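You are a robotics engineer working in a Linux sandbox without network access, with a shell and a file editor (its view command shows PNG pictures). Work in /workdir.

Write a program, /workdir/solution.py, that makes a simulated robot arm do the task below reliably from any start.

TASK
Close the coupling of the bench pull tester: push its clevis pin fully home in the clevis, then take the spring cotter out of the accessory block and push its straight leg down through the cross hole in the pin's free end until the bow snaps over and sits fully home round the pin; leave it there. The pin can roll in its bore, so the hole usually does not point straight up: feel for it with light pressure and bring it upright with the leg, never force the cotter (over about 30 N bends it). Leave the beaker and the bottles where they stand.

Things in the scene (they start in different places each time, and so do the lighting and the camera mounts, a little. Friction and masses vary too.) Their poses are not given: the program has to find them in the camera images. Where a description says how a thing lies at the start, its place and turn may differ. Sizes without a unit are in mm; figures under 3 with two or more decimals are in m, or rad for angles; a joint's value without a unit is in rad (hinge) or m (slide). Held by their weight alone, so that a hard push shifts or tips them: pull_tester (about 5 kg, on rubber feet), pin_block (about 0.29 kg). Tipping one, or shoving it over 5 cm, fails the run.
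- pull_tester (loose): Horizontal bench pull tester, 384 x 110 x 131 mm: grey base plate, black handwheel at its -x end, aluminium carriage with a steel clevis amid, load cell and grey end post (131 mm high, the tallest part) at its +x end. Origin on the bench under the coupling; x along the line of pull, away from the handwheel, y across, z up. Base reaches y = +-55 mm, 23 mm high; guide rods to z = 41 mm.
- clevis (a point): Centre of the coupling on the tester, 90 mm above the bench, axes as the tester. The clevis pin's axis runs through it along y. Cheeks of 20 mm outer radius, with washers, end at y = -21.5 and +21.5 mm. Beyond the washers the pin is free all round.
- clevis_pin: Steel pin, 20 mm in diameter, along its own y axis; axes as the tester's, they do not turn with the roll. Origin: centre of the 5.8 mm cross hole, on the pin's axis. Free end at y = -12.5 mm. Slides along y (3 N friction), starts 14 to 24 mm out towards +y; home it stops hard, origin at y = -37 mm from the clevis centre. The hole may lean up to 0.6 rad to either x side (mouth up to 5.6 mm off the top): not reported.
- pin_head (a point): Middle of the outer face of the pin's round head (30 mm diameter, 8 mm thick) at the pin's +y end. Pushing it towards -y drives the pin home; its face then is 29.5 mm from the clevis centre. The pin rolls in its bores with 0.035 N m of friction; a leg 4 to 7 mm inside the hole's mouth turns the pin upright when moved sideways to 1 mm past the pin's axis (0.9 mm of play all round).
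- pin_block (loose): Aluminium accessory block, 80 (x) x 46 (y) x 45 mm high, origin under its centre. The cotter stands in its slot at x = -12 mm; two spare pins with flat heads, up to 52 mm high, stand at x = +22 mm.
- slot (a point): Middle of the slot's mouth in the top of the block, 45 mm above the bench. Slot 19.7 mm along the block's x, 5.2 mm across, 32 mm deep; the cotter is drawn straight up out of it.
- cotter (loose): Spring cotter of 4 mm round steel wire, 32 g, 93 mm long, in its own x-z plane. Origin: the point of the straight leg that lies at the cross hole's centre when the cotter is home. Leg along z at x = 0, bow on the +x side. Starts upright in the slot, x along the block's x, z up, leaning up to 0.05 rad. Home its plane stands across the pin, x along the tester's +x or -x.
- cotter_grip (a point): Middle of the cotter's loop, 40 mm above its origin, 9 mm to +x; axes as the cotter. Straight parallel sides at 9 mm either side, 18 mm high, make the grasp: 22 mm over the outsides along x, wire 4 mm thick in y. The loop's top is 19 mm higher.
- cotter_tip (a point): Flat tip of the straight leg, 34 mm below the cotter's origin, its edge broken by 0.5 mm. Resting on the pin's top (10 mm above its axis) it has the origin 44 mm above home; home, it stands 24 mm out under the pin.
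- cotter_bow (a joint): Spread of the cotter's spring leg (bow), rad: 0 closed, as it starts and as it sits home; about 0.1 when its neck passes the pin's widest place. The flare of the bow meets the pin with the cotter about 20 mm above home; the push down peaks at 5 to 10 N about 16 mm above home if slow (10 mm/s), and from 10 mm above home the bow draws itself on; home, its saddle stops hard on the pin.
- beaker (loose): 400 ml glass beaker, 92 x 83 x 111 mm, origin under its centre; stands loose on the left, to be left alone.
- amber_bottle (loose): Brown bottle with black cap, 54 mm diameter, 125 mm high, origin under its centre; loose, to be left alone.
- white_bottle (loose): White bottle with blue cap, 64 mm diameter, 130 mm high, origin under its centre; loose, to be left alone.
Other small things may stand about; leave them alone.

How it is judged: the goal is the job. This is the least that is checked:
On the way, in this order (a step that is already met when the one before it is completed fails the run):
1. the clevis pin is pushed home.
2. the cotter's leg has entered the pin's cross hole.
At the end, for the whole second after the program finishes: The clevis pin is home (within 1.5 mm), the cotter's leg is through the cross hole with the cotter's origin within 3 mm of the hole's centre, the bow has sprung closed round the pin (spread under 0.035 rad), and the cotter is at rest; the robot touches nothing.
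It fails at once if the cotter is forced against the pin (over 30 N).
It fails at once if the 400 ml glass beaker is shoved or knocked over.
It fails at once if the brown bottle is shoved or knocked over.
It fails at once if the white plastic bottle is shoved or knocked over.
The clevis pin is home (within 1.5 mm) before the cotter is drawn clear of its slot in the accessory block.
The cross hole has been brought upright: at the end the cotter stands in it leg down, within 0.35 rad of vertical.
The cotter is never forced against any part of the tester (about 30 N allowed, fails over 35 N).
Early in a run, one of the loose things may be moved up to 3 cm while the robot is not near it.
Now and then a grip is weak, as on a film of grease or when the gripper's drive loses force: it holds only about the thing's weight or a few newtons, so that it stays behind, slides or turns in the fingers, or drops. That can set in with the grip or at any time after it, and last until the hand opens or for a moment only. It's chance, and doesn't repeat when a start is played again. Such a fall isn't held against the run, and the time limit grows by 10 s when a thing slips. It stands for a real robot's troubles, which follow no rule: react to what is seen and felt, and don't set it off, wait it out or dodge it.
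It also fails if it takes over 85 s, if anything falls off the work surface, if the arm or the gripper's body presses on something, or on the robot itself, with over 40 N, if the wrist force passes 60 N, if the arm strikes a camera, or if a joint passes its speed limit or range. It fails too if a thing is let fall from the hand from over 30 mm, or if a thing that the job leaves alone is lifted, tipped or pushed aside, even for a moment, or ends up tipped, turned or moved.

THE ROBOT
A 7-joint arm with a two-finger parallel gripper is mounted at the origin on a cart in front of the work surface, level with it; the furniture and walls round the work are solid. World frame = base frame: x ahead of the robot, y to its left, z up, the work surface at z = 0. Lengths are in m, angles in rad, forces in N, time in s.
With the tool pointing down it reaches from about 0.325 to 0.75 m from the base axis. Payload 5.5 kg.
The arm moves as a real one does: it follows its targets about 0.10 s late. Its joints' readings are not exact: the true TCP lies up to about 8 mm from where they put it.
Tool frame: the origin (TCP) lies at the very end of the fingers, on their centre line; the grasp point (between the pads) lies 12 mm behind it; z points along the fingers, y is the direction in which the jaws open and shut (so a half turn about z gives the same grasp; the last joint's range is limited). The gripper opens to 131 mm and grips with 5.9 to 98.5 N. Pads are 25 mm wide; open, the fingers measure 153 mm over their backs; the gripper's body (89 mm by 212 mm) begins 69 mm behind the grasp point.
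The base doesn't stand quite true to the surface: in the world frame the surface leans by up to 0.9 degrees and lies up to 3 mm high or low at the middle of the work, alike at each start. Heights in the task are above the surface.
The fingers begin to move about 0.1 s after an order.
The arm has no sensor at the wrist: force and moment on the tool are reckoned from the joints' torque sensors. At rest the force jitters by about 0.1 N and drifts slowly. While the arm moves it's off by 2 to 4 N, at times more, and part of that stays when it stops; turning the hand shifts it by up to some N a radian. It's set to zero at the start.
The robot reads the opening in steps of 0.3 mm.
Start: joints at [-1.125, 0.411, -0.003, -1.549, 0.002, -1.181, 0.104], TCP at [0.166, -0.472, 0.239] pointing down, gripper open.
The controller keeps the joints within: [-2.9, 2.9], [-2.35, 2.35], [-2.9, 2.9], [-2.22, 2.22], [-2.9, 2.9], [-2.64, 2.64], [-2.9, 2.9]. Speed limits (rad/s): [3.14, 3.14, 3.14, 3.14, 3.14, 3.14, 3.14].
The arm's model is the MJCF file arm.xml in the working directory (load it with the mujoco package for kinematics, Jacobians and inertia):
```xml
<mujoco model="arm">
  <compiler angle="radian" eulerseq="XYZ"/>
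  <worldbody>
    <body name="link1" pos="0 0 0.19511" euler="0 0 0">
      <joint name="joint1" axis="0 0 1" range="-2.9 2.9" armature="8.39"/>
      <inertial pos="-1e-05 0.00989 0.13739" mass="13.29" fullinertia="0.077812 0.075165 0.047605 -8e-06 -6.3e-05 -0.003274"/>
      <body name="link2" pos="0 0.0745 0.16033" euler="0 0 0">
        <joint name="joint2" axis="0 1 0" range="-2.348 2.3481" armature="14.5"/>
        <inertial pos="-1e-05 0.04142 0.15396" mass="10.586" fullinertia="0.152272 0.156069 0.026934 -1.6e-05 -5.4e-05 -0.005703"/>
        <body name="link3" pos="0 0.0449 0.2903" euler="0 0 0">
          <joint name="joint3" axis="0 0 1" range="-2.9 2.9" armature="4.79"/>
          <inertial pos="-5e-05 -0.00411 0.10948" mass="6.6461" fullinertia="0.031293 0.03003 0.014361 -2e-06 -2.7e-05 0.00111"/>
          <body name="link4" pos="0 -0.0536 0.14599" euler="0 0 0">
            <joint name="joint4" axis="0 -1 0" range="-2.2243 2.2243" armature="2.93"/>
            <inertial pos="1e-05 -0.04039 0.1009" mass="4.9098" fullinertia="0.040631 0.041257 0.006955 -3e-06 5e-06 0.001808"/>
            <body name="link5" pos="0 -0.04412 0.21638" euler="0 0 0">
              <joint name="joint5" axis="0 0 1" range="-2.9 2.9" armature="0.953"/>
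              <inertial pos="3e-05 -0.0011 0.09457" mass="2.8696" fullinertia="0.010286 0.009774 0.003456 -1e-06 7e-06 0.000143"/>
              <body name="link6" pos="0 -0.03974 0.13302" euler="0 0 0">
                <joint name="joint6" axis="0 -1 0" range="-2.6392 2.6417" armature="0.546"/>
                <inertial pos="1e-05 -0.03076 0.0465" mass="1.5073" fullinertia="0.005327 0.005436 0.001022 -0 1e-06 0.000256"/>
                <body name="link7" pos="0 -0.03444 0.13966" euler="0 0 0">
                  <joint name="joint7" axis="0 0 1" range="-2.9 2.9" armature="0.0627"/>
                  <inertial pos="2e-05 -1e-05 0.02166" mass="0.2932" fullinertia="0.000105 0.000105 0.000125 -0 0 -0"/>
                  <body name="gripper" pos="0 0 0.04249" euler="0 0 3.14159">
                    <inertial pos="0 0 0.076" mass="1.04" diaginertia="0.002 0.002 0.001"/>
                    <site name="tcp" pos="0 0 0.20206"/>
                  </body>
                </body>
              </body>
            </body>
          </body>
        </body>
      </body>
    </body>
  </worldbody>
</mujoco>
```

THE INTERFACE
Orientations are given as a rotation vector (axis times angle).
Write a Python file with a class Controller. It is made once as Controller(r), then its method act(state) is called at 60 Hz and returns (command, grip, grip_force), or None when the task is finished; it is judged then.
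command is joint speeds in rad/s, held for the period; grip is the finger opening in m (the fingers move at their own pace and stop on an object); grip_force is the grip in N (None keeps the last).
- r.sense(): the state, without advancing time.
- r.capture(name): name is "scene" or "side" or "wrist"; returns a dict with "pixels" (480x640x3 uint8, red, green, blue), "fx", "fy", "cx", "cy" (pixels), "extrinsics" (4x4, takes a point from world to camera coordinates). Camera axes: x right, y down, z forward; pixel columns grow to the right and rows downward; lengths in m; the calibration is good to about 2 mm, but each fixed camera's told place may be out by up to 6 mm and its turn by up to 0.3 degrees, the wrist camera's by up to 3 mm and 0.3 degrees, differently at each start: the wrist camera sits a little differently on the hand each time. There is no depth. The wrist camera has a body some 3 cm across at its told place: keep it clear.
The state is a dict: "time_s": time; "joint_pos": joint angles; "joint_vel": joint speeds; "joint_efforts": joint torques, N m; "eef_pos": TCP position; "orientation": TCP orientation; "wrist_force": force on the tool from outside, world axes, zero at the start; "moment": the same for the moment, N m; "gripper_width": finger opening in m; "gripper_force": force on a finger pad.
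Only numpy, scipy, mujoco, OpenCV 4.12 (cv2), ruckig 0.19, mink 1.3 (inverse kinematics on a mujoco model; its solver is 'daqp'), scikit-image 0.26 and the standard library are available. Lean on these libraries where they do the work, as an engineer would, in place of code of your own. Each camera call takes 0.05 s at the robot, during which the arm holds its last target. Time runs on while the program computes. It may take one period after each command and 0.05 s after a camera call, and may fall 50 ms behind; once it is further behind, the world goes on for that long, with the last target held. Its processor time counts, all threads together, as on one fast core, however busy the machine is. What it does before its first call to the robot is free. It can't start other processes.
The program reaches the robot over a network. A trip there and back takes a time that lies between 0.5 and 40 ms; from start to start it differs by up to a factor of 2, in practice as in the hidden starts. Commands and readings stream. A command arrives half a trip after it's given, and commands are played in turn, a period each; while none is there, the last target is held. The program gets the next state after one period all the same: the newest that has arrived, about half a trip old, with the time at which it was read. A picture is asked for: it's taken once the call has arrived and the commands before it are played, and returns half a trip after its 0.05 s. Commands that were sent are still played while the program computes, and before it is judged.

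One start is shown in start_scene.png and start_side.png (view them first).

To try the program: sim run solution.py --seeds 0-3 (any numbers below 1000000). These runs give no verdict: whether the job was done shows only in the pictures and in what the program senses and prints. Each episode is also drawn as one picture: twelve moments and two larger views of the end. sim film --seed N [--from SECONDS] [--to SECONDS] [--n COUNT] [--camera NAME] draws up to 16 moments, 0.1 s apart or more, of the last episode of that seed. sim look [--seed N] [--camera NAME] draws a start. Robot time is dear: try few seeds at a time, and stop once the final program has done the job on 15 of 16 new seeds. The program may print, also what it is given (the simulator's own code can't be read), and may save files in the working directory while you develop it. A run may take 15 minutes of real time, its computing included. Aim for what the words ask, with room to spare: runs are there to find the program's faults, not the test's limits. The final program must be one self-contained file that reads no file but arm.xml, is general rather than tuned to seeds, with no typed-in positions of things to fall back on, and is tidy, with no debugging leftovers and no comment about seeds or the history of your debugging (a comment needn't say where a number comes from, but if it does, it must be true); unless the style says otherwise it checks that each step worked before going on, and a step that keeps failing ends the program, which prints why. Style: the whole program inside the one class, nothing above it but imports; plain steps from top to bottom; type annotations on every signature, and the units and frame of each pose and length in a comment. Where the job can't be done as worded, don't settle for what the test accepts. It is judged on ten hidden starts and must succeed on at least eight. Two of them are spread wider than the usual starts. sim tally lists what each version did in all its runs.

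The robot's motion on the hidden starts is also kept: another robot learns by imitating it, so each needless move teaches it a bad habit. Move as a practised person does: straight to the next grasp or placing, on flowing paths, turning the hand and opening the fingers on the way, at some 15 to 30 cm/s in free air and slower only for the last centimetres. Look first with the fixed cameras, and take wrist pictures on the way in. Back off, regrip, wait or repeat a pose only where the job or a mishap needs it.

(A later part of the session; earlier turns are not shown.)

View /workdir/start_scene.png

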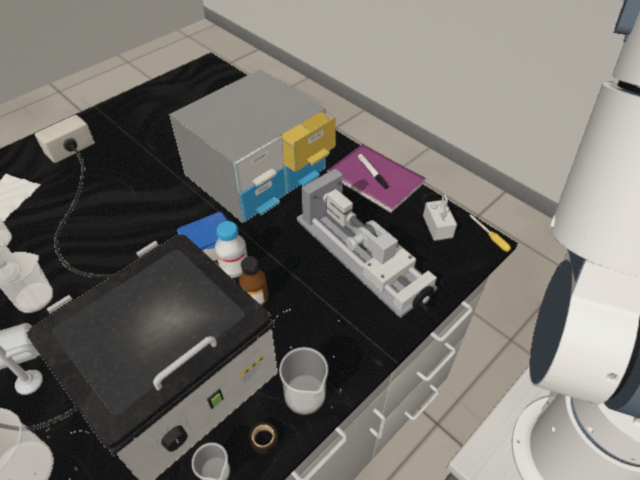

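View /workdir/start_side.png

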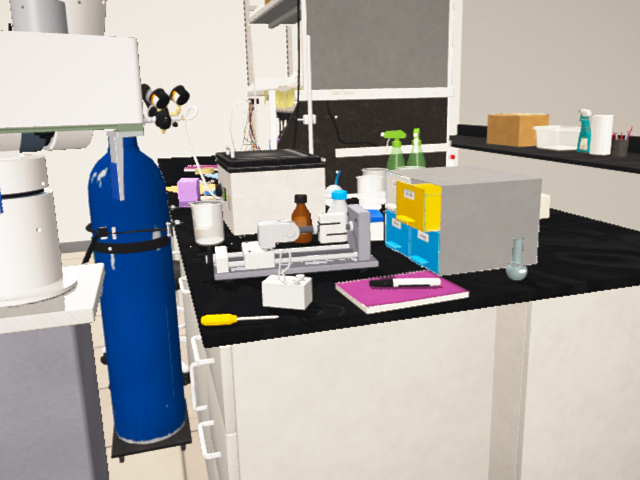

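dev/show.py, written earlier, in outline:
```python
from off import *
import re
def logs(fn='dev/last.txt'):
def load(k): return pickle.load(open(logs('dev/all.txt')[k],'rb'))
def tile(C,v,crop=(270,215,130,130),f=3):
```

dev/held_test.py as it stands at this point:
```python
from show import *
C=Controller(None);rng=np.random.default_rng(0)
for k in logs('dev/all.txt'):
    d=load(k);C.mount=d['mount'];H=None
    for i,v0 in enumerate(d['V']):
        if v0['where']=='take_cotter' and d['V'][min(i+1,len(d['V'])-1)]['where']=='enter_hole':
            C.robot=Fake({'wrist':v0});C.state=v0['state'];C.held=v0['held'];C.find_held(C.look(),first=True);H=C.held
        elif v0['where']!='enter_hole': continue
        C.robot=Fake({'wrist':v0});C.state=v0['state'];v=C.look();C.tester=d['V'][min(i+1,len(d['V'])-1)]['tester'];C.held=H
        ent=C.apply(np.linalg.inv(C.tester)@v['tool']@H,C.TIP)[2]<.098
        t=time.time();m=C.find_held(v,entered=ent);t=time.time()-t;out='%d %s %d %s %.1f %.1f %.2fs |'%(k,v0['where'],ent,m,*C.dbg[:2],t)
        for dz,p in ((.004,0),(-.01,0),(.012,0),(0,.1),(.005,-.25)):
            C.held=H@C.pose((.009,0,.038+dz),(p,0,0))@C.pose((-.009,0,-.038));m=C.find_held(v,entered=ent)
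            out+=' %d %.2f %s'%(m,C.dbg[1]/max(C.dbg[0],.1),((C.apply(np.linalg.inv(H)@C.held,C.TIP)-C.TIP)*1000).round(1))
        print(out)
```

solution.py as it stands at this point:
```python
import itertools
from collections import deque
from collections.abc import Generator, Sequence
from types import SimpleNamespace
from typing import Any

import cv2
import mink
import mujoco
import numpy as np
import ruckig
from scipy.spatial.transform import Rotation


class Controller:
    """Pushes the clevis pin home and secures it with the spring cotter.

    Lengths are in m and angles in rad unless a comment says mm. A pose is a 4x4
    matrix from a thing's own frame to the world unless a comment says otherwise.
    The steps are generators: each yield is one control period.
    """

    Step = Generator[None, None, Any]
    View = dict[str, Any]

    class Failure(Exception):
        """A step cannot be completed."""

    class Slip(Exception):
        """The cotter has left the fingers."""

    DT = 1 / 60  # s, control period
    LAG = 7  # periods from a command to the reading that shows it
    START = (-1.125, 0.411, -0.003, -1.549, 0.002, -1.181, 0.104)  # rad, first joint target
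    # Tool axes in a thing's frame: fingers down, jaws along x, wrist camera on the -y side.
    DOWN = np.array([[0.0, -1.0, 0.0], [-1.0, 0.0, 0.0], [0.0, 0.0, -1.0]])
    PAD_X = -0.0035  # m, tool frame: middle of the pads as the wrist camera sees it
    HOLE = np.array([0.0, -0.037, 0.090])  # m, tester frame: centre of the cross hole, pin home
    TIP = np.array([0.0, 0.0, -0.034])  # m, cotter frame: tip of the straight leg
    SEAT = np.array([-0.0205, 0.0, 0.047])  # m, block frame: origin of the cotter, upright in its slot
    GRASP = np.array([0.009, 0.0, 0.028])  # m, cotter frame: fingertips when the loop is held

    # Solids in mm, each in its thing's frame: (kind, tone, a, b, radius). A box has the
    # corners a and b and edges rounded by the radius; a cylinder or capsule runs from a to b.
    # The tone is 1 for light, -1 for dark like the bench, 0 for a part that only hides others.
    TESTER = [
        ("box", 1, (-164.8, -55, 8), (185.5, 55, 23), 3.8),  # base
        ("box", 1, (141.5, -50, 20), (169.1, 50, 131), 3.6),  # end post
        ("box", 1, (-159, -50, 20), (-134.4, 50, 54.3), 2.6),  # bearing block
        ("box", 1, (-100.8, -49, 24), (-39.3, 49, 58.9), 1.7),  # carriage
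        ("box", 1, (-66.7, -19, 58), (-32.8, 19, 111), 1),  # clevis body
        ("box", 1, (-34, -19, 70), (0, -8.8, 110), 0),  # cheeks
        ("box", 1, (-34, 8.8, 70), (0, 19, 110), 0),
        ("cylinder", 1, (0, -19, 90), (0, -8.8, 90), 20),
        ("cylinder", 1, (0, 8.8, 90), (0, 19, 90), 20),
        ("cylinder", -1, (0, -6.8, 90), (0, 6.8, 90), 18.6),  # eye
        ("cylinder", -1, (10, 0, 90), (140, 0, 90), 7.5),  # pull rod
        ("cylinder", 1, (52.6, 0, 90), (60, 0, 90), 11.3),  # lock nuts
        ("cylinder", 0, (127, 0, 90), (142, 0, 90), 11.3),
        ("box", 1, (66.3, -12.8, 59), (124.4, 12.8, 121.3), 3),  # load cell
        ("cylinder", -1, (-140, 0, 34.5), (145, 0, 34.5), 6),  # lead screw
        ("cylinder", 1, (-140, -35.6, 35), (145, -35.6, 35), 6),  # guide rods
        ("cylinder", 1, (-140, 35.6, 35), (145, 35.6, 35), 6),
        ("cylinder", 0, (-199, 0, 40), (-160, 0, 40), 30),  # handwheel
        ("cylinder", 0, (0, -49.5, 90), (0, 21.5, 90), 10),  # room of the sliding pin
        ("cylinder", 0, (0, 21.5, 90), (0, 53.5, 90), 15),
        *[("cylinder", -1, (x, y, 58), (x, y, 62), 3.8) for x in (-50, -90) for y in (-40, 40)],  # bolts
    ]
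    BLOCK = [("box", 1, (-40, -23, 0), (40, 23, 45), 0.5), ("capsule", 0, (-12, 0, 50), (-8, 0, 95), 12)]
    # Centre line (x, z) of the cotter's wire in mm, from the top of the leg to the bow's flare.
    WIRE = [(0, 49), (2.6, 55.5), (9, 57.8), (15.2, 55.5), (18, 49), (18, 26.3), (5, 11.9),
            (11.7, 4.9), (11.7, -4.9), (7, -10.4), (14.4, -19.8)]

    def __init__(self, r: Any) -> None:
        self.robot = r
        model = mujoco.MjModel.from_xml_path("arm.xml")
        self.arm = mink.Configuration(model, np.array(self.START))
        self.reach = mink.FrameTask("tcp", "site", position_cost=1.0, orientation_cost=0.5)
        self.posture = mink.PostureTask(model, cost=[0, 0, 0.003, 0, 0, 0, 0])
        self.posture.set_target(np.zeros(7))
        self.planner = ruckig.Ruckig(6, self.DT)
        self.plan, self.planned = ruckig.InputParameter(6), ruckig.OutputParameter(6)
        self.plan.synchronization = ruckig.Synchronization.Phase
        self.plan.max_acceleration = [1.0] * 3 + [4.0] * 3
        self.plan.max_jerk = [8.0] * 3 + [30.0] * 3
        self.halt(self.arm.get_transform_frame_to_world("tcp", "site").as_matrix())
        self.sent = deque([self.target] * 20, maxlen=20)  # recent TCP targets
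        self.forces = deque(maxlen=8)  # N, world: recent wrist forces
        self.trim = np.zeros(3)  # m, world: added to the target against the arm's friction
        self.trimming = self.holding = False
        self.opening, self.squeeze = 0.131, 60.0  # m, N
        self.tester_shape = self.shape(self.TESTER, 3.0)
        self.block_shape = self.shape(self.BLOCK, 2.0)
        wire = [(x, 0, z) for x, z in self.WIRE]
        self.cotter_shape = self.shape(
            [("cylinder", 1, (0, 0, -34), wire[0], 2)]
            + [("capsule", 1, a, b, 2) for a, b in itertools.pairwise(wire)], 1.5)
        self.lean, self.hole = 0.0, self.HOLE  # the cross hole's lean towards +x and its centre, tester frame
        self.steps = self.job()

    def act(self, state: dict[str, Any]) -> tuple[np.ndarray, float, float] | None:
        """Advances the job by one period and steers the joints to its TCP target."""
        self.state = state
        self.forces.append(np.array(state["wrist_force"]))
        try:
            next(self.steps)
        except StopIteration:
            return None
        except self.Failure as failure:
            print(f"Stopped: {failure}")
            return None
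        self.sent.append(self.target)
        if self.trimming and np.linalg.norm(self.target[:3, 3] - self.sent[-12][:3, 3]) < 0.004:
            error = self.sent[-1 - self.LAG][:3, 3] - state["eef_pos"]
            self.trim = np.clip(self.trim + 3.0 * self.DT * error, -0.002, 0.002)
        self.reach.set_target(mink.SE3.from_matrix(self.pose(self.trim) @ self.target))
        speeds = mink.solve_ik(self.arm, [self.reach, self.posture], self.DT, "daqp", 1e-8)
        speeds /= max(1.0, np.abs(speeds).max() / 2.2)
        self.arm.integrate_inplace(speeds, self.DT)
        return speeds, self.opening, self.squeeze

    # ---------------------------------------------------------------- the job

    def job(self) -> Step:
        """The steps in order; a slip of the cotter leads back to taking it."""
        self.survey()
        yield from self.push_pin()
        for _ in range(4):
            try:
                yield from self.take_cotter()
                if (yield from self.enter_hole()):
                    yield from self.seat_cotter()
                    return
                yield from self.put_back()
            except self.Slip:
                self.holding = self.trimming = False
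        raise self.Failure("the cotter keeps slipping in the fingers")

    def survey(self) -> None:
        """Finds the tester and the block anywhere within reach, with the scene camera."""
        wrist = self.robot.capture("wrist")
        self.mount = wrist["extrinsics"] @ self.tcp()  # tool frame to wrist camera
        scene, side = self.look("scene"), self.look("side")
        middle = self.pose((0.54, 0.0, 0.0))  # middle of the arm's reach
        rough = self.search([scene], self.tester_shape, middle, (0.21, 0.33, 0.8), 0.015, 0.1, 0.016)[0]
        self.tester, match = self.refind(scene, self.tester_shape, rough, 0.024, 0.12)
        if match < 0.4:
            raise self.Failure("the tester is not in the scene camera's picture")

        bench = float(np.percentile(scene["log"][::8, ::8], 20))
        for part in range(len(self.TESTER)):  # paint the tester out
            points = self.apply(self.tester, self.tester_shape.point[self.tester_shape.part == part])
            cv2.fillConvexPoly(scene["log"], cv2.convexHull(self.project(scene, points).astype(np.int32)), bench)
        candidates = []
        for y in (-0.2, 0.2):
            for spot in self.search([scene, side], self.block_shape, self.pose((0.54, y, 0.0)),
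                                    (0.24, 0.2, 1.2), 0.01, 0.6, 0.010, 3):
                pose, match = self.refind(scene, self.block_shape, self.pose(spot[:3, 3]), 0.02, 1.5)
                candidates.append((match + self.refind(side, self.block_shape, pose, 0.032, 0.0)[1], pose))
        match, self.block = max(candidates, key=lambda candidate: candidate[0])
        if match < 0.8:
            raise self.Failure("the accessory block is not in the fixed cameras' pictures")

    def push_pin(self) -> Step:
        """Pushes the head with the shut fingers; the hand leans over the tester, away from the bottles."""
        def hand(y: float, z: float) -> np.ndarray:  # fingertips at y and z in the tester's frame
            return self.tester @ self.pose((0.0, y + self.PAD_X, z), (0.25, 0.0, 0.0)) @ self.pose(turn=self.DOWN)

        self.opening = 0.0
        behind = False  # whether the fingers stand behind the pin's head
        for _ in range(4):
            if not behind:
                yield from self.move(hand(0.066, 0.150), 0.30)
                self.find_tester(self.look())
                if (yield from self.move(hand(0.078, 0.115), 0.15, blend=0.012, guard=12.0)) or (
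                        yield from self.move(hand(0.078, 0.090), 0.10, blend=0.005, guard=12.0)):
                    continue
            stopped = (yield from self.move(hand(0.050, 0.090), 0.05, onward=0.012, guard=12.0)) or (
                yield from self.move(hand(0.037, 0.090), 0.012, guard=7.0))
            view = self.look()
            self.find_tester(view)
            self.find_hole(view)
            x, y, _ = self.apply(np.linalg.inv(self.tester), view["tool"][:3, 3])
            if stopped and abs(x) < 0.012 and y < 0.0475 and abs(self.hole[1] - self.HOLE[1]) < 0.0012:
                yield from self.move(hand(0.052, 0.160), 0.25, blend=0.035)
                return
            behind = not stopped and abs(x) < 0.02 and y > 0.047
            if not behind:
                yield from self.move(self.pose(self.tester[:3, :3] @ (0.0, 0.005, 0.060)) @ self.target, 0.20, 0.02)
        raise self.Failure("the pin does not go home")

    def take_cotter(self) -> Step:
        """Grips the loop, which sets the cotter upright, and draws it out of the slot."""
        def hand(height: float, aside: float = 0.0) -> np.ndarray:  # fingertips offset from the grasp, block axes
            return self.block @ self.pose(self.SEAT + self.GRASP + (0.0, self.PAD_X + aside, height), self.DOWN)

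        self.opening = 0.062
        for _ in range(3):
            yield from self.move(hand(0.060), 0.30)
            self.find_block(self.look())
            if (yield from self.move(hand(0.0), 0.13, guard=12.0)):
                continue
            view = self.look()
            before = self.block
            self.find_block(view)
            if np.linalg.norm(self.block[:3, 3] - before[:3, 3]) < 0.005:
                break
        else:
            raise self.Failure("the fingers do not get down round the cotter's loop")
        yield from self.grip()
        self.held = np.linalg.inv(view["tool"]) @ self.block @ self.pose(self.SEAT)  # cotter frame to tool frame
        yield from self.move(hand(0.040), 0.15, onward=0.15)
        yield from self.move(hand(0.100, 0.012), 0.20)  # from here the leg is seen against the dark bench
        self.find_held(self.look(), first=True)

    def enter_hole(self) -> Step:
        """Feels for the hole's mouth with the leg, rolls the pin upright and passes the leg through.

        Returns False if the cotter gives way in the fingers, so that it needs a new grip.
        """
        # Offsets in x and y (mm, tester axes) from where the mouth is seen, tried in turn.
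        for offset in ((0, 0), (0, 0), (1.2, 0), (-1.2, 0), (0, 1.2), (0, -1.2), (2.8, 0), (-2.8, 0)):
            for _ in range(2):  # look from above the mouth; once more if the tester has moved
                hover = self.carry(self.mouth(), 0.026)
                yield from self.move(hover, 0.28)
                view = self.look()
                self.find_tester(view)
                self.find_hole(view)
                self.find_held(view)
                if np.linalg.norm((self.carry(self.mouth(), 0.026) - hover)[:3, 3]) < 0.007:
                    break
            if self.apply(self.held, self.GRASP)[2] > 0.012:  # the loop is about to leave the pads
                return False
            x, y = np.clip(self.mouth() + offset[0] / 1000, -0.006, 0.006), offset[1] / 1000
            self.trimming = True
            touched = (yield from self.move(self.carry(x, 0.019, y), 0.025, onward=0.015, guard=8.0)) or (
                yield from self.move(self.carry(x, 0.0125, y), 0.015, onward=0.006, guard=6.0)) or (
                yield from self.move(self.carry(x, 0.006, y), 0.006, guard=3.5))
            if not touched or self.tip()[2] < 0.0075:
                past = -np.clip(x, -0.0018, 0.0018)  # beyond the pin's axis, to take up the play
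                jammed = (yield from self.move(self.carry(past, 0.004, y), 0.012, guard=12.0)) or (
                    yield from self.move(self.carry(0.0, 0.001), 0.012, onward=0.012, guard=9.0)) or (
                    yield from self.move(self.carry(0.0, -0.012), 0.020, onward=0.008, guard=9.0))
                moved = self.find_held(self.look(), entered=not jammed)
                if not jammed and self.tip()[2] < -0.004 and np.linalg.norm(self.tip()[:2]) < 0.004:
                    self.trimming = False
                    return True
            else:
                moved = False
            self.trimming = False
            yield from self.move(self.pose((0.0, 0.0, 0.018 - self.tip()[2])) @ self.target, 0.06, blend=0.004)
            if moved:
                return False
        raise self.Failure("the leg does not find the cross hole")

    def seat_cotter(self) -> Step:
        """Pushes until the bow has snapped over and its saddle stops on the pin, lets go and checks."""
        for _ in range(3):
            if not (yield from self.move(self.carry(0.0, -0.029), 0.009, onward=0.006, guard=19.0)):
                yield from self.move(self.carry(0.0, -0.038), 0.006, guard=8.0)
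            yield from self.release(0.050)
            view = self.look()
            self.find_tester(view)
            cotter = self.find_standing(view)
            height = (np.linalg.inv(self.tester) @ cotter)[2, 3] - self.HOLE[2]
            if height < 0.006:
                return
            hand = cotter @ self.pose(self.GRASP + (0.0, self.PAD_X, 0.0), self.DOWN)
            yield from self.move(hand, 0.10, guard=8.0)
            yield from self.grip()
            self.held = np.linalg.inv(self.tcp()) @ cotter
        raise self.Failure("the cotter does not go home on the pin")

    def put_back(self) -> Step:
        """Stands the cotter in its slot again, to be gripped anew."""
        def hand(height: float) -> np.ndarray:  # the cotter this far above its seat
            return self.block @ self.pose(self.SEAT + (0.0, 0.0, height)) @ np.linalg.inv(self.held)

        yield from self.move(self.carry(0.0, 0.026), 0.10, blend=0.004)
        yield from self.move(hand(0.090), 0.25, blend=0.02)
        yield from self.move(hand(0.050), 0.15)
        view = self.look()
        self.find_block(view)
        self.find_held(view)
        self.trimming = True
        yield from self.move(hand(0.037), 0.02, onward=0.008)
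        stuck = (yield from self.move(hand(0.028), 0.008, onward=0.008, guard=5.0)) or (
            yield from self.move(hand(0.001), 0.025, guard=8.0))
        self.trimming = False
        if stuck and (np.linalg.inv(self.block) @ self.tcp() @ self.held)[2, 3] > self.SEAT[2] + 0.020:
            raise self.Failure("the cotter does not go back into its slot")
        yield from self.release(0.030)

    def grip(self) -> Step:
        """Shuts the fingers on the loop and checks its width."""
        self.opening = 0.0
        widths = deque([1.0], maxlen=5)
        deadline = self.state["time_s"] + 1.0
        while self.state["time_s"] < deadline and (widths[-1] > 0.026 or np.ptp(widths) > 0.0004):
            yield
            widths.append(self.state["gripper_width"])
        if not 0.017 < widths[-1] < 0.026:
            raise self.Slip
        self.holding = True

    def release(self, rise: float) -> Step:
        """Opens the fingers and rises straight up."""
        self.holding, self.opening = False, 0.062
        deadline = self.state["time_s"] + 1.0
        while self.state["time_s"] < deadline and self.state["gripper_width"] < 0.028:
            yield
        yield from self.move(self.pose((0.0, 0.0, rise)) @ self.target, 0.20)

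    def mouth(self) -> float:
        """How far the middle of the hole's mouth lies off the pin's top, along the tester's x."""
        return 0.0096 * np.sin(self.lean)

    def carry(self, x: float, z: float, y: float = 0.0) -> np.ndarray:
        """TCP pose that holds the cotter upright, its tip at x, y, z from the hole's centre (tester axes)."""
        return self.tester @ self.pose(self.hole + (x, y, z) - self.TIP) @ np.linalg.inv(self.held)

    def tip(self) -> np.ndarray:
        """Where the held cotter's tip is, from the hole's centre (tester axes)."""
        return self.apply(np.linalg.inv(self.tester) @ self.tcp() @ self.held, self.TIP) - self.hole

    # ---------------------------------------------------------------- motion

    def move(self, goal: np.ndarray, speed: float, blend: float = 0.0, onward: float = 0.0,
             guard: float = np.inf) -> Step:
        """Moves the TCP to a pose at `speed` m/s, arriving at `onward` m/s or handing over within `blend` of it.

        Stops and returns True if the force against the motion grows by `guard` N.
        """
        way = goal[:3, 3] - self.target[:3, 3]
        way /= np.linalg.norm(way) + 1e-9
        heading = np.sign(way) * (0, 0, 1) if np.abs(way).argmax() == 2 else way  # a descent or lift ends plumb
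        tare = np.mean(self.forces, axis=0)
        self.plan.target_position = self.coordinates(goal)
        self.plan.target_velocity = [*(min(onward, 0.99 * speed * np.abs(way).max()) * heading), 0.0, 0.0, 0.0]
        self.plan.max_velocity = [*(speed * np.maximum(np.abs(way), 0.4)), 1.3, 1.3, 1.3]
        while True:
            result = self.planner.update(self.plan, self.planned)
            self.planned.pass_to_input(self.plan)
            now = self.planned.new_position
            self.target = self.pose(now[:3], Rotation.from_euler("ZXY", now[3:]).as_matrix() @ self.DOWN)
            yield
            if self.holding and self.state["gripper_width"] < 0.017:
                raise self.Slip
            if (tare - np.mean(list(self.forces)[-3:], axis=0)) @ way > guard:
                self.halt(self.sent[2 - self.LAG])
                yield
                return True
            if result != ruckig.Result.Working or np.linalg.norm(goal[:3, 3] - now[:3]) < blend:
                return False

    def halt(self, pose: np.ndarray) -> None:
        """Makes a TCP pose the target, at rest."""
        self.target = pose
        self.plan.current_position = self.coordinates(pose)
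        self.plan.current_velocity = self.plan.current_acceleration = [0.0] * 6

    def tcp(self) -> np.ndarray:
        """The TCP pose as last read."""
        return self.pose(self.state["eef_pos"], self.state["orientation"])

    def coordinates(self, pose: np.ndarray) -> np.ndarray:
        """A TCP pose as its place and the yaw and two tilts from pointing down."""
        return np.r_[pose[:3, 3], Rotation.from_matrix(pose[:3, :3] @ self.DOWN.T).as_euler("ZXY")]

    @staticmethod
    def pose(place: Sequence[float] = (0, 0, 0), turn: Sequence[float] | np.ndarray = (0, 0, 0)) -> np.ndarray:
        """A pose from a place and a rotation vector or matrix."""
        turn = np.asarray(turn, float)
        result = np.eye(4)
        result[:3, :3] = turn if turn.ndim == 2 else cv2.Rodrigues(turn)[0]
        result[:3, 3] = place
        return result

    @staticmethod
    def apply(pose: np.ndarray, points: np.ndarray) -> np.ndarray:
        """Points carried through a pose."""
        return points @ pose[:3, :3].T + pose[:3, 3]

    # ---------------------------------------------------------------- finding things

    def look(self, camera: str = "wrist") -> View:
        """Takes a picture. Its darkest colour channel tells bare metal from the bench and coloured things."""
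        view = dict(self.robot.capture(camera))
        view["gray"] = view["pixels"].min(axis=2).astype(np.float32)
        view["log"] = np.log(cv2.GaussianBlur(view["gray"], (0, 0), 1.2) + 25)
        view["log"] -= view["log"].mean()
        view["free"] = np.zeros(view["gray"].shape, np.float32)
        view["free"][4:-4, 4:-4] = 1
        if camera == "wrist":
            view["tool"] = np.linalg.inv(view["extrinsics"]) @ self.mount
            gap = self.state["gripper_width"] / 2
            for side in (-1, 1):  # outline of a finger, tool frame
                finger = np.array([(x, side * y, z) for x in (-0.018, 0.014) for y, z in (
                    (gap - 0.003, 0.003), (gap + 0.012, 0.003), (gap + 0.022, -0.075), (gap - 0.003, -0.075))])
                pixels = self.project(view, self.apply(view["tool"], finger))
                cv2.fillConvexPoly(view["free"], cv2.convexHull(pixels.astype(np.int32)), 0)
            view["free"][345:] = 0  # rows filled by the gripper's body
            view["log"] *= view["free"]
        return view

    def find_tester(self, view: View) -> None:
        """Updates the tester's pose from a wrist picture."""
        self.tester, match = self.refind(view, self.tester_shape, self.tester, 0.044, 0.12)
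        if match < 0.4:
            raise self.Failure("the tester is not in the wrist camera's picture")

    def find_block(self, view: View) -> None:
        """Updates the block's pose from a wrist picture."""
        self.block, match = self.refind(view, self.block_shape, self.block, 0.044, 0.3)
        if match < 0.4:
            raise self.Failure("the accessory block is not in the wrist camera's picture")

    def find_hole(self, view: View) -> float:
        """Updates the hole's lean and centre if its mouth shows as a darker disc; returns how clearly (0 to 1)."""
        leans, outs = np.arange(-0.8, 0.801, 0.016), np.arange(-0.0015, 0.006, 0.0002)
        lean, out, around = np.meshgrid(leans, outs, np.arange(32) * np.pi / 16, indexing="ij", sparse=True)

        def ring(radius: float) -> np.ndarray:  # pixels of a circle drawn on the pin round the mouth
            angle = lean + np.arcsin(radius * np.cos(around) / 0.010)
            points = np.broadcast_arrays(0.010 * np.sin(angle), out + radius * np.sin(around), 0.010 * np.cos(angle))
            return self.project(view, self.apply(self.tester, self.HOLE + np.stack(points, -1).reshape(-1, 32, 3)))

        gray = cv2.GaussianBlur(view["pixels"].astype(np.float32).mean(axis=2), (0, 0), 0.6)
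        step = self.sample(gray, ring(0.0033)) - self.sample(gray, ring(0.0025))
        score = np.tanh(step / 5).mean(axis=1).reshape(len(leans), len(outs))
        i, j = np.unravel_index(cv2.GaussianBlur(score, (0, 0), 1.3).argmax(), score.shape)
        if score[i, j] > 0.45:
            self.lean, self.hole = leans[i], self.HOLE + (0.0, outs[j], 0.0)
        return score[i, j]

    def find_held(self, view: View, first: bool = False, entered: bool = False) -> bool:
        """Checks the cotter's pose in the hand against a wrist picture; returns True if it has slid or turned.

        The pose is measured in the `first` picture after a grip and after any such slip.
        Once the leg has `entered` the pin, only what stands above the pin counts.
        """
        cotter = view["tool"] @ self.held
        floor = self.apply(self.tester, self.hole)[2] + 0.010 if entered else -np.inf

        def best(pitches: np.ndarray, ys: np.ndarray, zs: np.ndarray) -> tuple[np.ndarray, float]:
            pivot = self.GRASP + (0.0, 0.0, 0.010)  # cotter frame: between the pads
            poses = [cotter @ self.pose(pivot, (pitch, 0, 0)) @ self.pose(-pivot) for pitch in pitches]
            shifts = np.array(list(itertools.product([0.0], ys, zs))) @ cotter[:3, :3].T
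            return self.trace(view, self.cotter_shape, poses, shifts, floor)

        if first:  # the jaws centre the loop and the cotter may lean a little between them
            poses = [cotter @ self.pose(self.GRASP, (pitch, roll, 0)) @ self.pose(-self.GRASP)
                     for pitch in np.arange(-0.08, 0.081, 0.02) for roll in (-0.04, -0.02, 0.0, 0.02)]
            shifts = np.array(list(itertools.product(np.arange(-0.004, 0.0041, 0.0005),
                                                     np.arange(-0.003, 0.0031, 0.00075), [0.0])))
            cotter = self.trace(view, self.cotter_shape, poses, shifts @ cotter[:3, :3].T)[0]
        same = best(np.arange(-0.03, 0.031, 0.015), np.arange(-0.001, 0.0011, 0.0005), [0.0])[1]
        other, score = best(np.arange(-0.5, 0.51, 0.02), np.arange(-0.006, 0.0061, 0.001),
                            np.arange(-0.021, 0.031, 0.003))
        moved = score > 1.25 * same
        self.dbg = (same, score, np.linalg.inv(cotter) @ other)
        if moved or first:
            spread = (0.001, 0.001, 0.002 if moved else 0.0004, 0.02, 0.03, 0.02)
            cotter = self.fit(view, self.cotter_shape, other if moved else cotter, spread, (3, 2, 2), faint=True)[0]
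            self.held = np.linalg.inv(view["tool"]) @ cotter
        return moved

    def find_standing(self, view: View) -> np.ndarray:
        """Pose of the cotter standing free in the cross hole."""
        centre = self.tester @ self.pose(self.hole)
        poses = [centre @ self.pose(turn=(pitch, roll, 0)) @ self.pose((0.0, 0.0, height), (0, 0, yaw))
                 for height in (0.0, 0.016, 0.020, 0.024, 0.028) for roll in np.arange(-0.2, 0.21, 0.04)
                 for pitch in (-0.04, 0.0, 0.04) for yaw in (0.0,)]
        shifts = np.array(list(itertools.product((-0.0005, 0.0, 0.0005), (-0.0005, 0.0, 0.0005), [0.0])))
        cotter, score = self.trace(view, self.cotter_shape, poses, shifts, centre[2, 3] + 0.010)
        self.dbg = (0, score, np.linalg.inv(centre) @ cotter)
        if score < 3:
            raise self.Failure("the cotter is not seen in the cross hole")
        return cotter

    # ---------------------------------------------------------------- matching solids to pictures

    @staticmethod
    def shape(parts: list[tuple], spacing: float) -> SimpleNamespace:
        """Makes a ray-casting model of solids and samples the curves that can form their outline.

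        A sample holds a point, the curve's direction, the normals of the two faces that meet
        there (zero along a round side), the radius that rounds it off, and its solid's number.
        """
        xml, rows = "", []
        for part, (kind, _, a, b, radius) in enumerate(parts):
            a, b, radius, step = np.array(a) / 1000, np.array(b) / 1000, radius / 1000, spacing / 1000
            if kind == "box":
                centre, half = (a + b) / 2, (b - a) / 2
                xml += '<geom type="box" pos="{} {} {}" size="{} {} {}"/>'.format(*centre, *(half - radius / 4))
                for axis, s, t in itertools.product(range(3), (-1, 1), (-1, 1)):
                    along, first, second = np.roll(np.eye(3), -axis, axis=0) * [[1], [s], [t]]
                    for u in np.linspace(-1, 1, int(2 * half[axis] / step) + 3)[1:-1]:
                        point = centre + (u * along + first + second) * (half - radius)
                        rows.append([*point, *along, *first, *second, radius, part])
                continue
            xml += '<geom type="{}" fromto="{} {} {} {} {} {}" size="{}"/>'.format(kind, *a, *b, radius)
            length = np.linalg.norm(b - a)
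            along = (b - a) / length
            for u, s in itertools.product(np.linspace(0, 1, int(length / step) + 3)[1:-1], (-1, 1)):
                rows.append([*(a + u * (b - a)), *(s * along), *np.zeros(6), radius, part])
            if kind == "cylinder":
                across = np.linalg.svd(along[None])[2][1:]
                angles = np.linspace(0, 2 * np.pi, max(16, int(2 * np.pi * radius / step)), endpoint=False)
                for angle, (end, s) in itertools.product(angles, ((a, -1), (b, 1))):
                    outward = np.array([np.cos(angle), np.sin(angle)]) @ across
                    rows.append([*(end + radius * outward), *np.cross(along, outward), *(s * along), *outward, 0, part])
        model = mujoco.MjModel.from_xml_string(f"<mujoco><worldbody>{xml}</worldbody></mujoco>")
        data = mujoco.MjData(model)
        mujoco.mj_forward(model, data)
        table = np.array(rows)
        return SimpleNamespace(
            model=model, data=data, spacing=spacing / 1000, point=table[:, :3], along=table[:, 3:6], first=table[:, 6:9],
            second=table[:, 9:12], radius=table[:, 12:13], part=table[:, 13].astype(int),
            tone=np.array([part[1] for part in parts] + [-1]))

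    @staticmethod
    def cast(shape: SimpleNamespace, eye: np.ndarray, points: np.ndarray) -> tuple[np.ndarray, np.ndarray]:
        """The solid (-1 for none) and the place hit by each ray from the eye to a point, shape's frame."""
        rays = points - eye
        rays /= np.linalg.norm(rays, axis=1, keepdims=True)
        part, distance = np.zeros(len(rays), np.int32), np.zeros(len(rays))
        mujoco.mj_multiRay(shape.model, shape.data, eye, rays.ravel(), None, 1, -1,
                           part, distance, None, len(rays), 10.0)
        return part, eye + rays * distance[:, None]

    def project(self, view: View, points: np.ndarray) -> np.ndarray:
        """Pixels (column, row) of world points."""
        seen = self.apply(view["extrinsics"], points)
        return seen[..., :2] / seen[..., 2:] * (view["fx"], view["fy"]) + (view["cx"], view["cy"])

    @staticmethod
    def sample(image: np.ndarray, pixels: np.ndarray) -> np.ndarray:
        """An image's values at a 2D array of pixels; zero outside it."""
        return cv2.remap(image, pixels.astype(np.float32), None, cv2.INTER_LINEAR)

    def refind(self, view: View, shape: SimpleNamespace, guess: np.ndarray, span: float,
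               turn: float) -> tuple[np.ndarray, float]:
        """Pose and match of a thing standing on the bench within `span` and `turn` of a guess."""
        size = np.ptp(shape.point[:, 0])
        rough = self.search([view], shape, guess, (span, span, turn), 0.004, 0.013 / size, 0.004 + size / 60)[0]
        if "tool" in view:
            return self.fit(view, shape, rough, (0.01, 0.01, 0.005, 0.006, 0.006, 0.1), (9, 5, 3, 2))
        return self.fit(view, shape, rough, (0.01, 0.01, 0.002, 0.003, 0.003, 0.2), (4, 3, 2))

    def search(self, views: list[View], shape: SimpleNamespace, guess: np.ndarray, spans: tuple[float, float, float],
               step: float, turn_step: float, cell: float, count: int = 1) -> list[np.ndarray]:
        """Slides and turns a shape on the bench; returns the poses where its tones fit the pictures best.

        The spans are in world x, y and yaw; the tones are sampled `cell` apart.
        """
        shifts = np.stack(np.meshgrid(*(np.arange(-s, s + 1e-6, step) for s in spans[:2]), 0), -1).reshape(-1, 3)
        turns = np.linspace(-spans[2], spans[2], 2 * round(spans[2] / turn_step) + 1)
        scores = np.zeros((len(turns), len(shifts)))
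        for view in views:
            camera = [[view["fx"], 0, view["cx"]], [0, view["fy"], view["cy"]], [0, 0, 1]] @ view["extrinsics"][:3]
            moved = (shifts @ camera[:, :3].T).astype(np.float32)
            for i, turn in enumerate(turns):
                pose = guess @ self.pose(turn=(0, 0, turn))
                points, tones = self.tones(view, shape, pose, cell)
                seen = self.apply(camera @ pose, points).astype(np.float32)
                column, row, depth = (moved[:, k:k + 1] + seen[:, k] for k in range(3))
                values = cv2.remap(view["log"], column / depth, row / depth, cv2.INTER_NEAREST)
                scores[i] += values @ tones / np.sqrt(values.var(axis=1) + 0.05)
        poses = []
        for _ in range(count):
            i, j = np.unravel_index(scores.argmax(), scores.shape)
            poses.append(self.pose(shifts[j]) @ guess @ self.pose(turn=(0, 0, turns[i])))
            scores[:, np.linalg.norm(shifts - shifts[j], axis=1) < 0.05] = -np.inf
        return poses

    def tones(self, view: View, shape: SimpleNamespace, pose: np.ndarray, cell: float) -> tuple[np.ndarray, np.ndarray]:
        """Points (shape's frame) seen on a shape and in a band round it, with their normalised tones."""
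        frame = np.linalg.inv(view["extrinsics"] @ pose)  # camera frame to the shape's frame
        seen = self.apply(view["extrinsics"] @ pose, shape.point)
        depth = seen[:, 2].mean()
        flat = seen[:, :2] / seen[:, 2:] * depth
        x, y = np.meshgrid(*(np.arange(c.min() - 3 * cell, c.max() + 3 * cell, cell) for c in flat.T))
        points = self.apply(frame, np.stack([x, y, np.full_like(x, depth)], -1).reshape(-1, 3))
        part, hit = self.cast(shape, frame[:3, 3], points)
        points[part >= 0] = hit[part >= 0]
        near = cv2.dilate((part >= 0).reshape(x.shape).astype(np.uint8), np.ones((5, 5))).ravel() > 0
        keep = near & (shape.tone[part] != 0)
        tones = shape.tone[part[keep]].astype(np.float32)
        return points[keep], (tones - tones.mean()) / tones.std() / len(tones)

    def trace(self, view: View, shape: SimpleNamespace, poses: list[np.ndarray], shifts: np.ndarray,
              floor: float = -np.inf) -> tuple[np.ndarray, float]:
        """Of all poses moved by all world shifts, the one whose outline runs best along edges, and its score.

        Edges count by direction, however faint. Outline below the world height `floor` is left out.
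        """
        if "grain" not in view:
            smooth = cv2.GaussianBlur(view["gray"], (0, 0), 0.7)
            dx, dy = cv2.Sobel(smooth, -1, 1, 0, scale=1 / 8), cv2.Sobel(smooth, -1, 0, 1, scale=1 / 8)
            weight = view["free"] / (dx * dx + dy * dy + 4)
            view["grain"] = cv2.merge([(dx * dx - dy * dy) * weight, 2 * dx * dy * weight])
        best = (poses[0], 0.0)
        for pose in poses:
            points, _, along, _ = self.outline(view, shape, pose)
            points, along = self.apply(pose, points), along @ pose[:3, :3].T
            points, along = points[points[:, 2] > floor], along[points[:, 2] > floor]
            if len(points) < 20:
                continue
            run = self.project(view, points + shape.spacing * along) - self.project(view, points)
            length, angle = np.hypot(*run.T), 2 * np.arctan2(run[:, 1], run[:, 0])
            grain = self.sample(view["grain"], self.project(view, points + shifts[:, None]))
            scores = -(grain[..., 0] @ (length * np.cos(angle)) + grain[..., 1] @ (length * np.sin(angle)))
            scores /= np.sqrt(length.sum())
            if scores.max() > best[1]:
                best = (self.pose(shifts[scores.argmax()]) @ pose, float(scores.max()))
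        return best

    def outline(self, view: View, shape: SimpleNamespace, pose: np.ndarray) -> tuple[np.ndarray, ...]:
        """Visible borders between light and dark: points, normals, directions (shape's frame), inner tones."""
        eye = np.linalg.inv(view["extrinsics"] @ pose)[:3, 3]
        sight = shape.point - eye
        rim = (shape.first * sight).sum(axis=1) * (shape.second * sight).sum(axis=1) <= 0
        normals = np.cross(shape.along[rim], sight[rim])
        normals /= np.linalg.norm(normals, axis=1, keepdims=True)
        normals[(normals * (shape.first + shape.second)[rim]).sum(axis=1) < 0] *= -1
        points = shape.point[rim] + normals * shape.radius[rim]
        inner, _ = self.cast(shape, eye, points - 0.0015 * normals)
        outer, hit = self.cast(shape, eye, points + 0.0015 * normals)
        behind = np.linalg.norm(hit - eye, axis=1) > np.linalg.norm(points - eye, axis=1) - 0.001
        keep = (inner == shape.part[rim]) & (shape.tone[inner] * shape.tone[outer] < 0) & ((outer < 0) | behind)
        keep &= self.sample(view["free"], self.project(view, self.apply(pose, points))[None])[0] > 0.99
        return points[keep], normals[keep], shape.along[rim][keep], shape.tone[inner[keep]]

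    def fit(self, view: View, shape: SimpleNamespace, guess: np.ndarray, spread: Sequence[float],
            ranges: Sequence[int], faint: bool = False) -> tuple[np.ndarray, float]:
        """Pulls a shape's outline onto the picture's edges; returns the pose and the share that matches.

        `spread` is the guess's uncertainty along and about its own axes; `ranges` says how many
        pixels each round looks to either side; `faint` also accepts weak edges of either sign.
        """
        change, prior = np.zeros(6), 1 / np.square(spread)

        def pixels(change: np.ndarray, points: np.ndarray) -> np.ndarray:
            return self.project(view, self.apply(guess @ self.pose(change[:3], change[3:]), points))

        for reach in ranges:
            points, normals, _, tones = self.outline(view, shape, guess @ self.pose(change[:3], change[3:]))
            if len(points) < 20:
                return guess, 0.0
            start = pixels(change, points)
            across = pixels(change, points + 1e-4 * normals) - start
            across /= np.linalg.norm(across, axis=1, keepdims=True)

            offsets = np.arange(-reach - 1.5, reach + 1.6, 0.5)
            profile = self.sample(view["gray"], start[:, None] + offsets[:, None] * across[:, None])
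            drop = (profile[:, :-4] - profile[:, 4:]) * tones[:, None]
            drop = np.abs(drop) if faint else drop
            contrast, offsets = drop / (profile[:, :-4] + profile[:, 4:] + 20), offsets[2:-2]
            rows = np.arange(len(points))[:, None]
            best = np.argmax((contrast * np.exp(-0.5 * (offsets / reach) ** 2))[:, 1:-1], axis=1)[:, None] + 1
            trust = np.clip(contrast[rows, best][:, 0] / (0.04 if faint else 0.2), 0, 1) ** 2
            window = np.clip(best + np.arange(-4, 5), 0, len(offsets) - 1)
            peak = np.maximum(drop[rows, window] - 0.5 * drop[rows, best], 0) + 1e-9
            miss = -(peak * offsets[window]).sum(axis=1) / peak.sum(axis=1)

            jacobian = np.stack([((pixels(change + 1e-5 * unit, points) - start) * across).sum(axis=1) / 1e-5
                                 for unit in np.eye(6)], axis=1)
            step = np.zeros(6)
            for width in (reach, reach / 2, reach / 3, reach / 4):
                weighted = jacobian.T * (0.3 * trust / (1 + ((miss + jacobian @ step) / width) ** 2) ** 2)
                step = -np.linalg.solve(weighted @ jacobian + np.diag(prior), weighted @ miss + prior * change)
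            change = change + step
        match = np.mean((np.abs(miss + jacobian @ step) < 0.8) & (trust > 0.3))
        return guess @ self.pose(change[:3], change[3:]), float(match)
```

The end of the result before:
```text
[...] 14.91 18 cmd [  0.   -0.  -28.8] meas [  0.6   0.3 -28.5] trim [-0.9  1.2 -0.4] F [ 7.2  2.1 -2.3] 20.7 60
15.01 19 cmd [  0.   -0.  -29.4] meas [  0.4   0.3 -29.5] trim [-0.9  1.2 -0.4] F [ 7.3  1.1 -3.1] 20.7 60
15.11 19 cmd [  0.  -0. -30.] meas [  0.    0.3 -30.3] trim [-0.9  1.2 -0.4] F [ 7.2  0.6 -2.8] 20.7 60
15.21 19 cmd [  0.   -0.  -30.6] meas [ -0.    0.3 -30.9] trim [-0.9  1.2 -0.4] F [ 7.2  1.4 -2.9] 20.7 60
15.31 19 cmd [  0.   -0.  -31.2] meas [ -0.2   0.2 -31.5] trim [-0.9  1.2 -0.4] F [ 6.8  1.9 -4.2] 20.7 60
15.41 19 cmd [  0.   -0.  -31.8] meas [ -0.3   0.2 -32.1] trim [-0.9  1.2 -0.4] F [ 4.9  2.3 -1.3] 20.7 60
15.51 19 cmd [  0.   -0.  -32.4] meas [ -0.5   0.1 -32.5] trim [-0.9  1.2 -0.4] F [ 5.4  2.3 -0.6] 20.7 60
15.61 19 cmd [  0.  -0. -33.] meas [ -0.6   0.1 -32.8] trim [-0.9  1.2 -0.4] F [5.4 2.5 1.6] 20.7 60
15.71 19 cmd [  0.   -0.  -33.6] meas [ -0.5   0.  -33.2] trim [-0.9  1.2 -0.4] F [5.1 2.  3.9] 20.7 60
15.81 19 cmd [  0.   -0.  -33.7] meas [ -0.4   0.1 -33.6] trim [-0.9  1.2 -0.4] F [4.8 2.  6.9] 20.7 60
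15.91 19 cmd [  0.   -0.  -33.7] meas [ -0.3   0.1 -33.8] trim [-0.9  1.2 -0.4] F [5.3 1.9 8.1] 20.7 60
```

```bash
cd /workdir; python - <<'E'
s=open('solution.py').read()
a=s.index("        def best(pitches");b=s.index("    def find_standing")
s=s[:a]+'''        pivot = self.GRASP + (0.0, 0.0, 0.010)  # cotter frame: between the pads

        def best(pitches: Sequence[float], rolls: Sequence[float], *steps: Sequence[float]) -> tuple[np.ndarray, float]:
            poses = [cotter @ self.pose(pivot, (pitch, roll, 0)) @ self.pose(-pivot) for pitch in pitches for roll in rolls]
            shifts = np.array(list(itertools.product(*steps))) @ cotter[:3, :3].T
            return self.trace(view, self.cotter_shape, poses, shifts, floor)

        if first:  # the jaws centre the loop and the cotter may lean a little between them
            cotter = best(np.arange(-0.08, 0.081, 0.02), (-0.04, -0.02, 0.0, 0.02), np.arange(-0.004, 0.0041, 0.0005),
                          np.arange(-0.003, 0.0031, 0.00075), [0.0])[0]
            cotter = self.fit(view, self.cotter_shape, cotter, (0.001, 0.001, 0.0004, 0.02, 0.03, 0.02), (3, 2, 2), True)[0]
        same = best((-0.015, 0.0, 0.015), [0.0], (-0.0003, 0.0, 0.0003), [0.0], (-0.001, 0.0, 0.001))[1]
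        other, score = best(np.arange(-0.45, 0.451, 0.015), [0.0], (-0.0003, 0.0, 0.0003), [0.0],
                            np.arange(-0.020, 0.030, 0.001))
        moved = score > 1.1 * same
        self.dbg = (same, score, np.linalg.inv(cotter) @ other)
        if moved:
            cotter = self.fit(view, self.cotter_shape, other, (0.001, 0.0005, 0.002, 0.02, 0.03, 0.02), (3, 2, 2), True)[0]
        self.held = np.linalg.inv(view["tool"]) @ cotter
        return moved

'''+s[b:]
open('solution.py','w').write(s)
E
cd dev; sed -i 's/(.004,0),(-.01,0)/(.003,0),(-.005,0),(-.01,0)/; s/%s %.1f %.1f %.2fs |.%(k,v0\[.where.\],ent,m,\*C.dbg\[:2\],t)/%s %.1f %.1f %.0f |'"'"'%(k,v0["where"][:4],ent,m,*C.dbg[:2],C.dbg[2][2,3]*1000)/' held_test.py; OMP_NUM_THREADS=1 python held_test.py
cat > ident.py <<'E'
from show import *
from scipy.optimize import least_squares
D=[load(k)['L'] for k in (4,5,6)]
for j in range(7):
    data=[]
    for L in D:
        t=np.array([l['time_s'] for l in L]);qm=np.array([l['joint_pos'][j] for l in L]);qc=np.array([l['q'][j] for l in L])
        tt=np.arange(1.5,12.5,1/120);data.append((np.interp(tt,t,qm),np.interp(tt,t,qc),tt))
    def sim(p,qm,qc,tt):
        d,tau,db,ti=p;x=np.interp(tt-d,tt,qc);y=x.copy();a=1-np.exp(-1/120/tau)
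        f=x[0];q=qm[0];I=0
        for i in range(len(x)):
            f+=a*(x[i]-f);u=f+I;q=min(max(q,u-db/1000),u+db/1000);I+=(f-q)/ti/120;y[i]=q
        return y
    def res(p):
        r=[]
        for n,(qm,qc,tt) in enumerate(data):
            v=cv2.blur(abs(np.gradient(qc))[:,None]*120,(1,61))[:,0];r.append((sim([p[n],*p[3:]],qm,qc,tt)-qm)*1000/(1+v/.03))
        return np.hstack(r)
    p=least_squares(res,[.08,.08,.08,.04,1.5,.3],bounds=([0,0,0,.005,0,.03],[.2,.2,.2,.2,10,5]),diff_step=.02,loss='soft_l1',f_scale=.3).x
    print(j+1,p,res(p).std(),res([*p[:4],0,1]).std())
E
python ident.py
```

```text
0 take 0 False 13.2 13.2 0 | 1 1.14 [ 0.1 -0.1  0.3] 1 1.74 [ 0.  -0.  -0.1] 1 2.24 [ 0.  -0.1 -0.1] 1 2.55 [ 0.  -0.  -0.1] 1 5.59 [-0.1  0.2 -0.6] 1 6.46 [ 0.2 -0.5  1.6]
0 ente 0 False 7.9 7.9 0 | 1 1.20 [-0.   0.  -0.1] 1 1.75 [-0.   0.  -0.1] 1 1.53 [-0.1  0.1 -0.5] 1 2.03 [-0.  -0.   0.4] 1 6.47 [-0.2  0.5 -1.1] 1 3.14 [ 0.1 -0.4  1.7]
0 ente 1 False 7.8 7.9 0 | 1 1.19 [ 0.  -0.   0.5] 1 2.33 [ 0.1 -0.1 -0. ] 1 1.17 [ 0.  -0.1  0. ] 1 2.41 [ 0.3 -0.7  1.4] 1 9.85 [-0.2  0.4 -0.3] 1 4.81 [ 0.4 -1.1  2.2]
0 ente 1 False 7.9 7.8 0 | 1 1.21 [-1.5  7.4 -3.5] 1 1.97 [0.6 0.1 0. ] 1 1.21 [0.6 0.1 0.1] 1 1.59 [ 0.  25.4 19.6] 1 3.70 [0.4 0.6 0. ] 1 3.59 [0.5 0.6 2.1]
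1 take 0 False 10.9 10.9 0 | 0 1.00 [0. 0. 3.] 1 1.34 [-0.  0.  0.] 1 1.50 [-0.  0.  0.] 1 2.34 [ 0.1 -0.6  2. ] 1 2.61 [ 0.  -0.1  0.3] 1 4.43 [ 0.1 -0.8  2.5]
1 ente 0 False 8.7 8.7 -1 | 0 1.05 [ 0. -0.  3.] 1 1.68 [-0.   0.9 -0.8] 1 1.76 [-0.   0.9 -0.8] 1 2.13 [-0.   0.1 -0. ] 1 1.58 [ 0.  -0.5  1. ] 1 2.47 [ 0.1 -0.3  2. ]
1 ente 1 False 9.5 9.5 0 | 1 1.10 [0.  0.2 0.9] 1 1.88 [-0.1  0.8 -0.2] 1 1.13 [-0.1  0.8 -0.2] 1 2.27 [ 0.2 -0.8  1.4] 1 2.50 [-0.   0.6  0.1] 1 3.50 [ 0.1 -0.2  2.3]
1 ente 1 False 8.9 8.9 0 | 1 1.12 [0.  0.  0.2] 1 1.30 [0.1 0.  0.2] 0 1.06 [  0.   0. -10.] 1 1.89 [0.  0.  0.2] 1 1.65 [-0.6  3.8 -8.3] 1 2.67 [ 0.1 -0.4  2. ]
2 take 0 False 12.9 13.0 0 | 0 1.01 [0. 0. 3.] 1 1.51 [-0.   0.1 -0.4] 1 1.67 [ 0.  0. -0.] 1 2.76 [ 0.   0.  -0.1] 1 3.74 [-0.1  0.3 -0.6] 1 3.72 [ 0.3 -0.8  2.4]
2 ente 0 False 9.2 9.2 -1 | 0 1.07 [0. 0. 3.] 1 2.03 [-0.2  0.  -0.6] 1 1.99 [-0.2  0.  -0.6] 1 2.71 [-0.4  0.6 -1.7] 1 3.74 [-0.3  0.4 -1.2] 1 2.24 [-0.2 -0.   0.9]
2 ente 1 False 8.8 8.8 1 | 0 1.08 [-0. -0.  3.] 1 1.26 [-0.2 -0.3 -0.9] 0 1.05 [ -0.  -0. -10.] 1 3.28 [-0.1 -1.1  0.7] 1 5.99 [-0.  -1.2  1.2] 1 3.61 [ 0.1 -1.5  2.1]
2 ente 1 False 8.1 8.7 -5 | 0 1.00 [ 0. -0.  3.] 1 1.35 [-0.5  3.3 -5.2] 1 1.12 [-1.5  6.3 -3.8] 1 4.00 [ 0.4 -0.   0.3] 1 1.78 [-1.   4.8 -5.6] 1 2.65 [ 0.7 -1.2  2.5]
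3 take 0 False 12.3 12.2 0 | 0 1.02 [ 0. -0.  3.] 1 1.70 [ 0.  -0.1  0. ] 1 1.89 [ 0.  -0.1  0. ] 1 2.25 [ 0.  -0.1  0. ] 1 3.29 [ 0.  -0.2  0.3] 1 106.28 [ 0.2 -0.8  2.5]
3 ente 0 False 6.4 6.5 -2 | 1 1.32 [-0.2  0.9 -1.9] 1 1.66 [-0.2  0.9 -1.9] 1 1.59 [-0.2  0.9 -2. ] 1 1.56 [-0.2  0.9 -1.9] 1 2.34 [-0.2  0.8 -2. ] 1 9.34 [-0.1  0.4  1. ]
3 ente 1 False 5.5 5.5 0 | 1 1.34 [-0.4  1.1  9.4] 1 2.56 [-0.2  0.7 -0.2] 1 2.05 [-0.2  0.7 -0.2] 1 2.27 [-1.1  5.3 12.2] 1 5.29 [-0.2  0.4 -0.2] 1 21.93 [ 0.3 -3.4  6.7]
4 take 0 False 13.8 13.8 0 | 0 1.00 [-0.  0.  3.] 1 1.65 [ 0.  -0.  -0.1] 1 1.85 [ 0.  -0.  -0.1] 1 2.41 [ 0.2 -0.6  1.4] 1 3.80 [-0.1  0.2 -0.5] 1 6.15 [ 0.3 -0.8  2.4]
4 ente 0 False 10.2 10.2 -1 | 0 1.05 [0. 0. 3.] 1 1.45 [-0.1  0.2 -1. ] 1 1.76 [-0.1  0.2 -1. ] 1 2.23 [-0.  -0.1  0.1] 1 2.39 [-0.2  0.7 -1.9] 1 2.34 [ 0.3 -1.3  2.5]
4 ente 1 False 9.2 9.2 0 | 1 1.15 [-1.8  7.5  4.6] 1 2.31 [ 0.1 -0.5 -0. ] 1 1.47 [ 0.2 -0.5 -0. ] 1 1.90 [-2.   8.3  5.1] 1 3.44 [ 0.  -0.  -0.5] 1 3.15 [-2.1  8.7  5.4]
5 take 0 False 13.4 13.4 0 | 0 1.01 [ 0. -0.  3.] 1 1.54 [ 0. -0. -0.] 1 1.80 [ 0. -0. -0.] 1 2.54 [ 0.2 -0.5  1.1] 1 3.09 [-0.1  0.2 -0.6] 1 4.75 [ 0.3 -0.8  2.4]
5 ente 0 False 10.6 10.6 0 | 0 1.03 [-0.  0.  3.] 1 1.16 [-0.1 -0.1  0.2] 1 1.22 [-0.1 -0.1  0.1] 1 2.59 [ 0.1 -0.6  1.3] 1 3.22 [-0.  -0.3  0.4] 1 5.96 [ 0.1 -0.6  1.9]
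5 ente 0 False 10.3 10.4 -0 | 0 1.04 [-0. -0.  3.] 1 1.55 [-0.  -0.2  0. ] 1 1.57 [-0.  -0.2  0.1] 1 2.44 [-0.1 -0.2 -0. ] 1 3.47 [ 0.  -0.4  0.3] 1 2.30 [ 0.1 -0.7  1.8]
5 ente 1 False 8.9 9.1 0 | 0 1.09 [-0. -0.  3.] 1 1.74 [-0.8  0.  -0.1] 1 1.69 [-0.7 -0.4  0.1] 1 2.02 [-0.7 -0.5  0.9] 1 2.45 [-0.9  0.4 -0.4] 1 4.21 [-0.7 -0.4  1.7]
6 take 0 False 13.0 13.0 0 | 0 1.01 [-0. -0.  3.] 1 1.56 [0. 0. 0.] 1 1.88 [0. 0. 0.] 1 2.77 [ 0.2 -0.5  1.6] 1 4.01 [-0.1  0.3 -0.5] 1 4.92 [ 0.3 -0.8  2.5]
6 ente 0 False 9.0 9.2 0 | 0 1.10 [-0. -0.  3.] 1 1.56 [-0.1 -0.2  0.2] 1 1.75 [-0.1 -0.2  0.2] 1 3.09 [-0.2  0.  -0.5] 1 4.01 [-0.1 -0.4  0.4] 1 3.08 [ 0.1 -1.2  2.7]
6 ente 1 False 8.1 8.1 0 | 1 1.23 [-2.2  8.3  4.6] 1 2.06 [ 0.1 -0.7 -0.4] 1 1.28 [-0.   0.1 -0.6] 1 1.86 [-0.2  7.7  5.4] 1 3.43 [ 0.  -0.  -0.6] 1 3.90 [-1.2 12.4  7. ]
1 [0.0938 0.0929 0.0934 0.0263 1.6746 0.3796] 0.6158642098942971 0.7232897447588935
2 [0.1146 0.1236 0.1177 0.005  3.7155 0.2648] 0.578871709689636 0.8619599906501164
3 [0.2    0.0067 0.2    0.1946 5.6693 0.6063] 0.7382652445933546 0.9629865469680706
4 [0.0579 0.0628 0.0579 0.0684 3.148  0.2311] 0.37596957720566077 0.6235579236569299
5 [0.0781 0.0739 0.0837 0.0488 2.6093 0.5407] 0.6533676452240471 1.0537795357676645
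6 [0.0638 0.0634 0.0651 0.0574 2.1933 0.2605] 0.32255320083054173 0.5495769710465892
7 [0.0545 0.0539 0.0548 0.0638 1.6722 0.2465] 0.2580765041885749 0.4828150772972586
```

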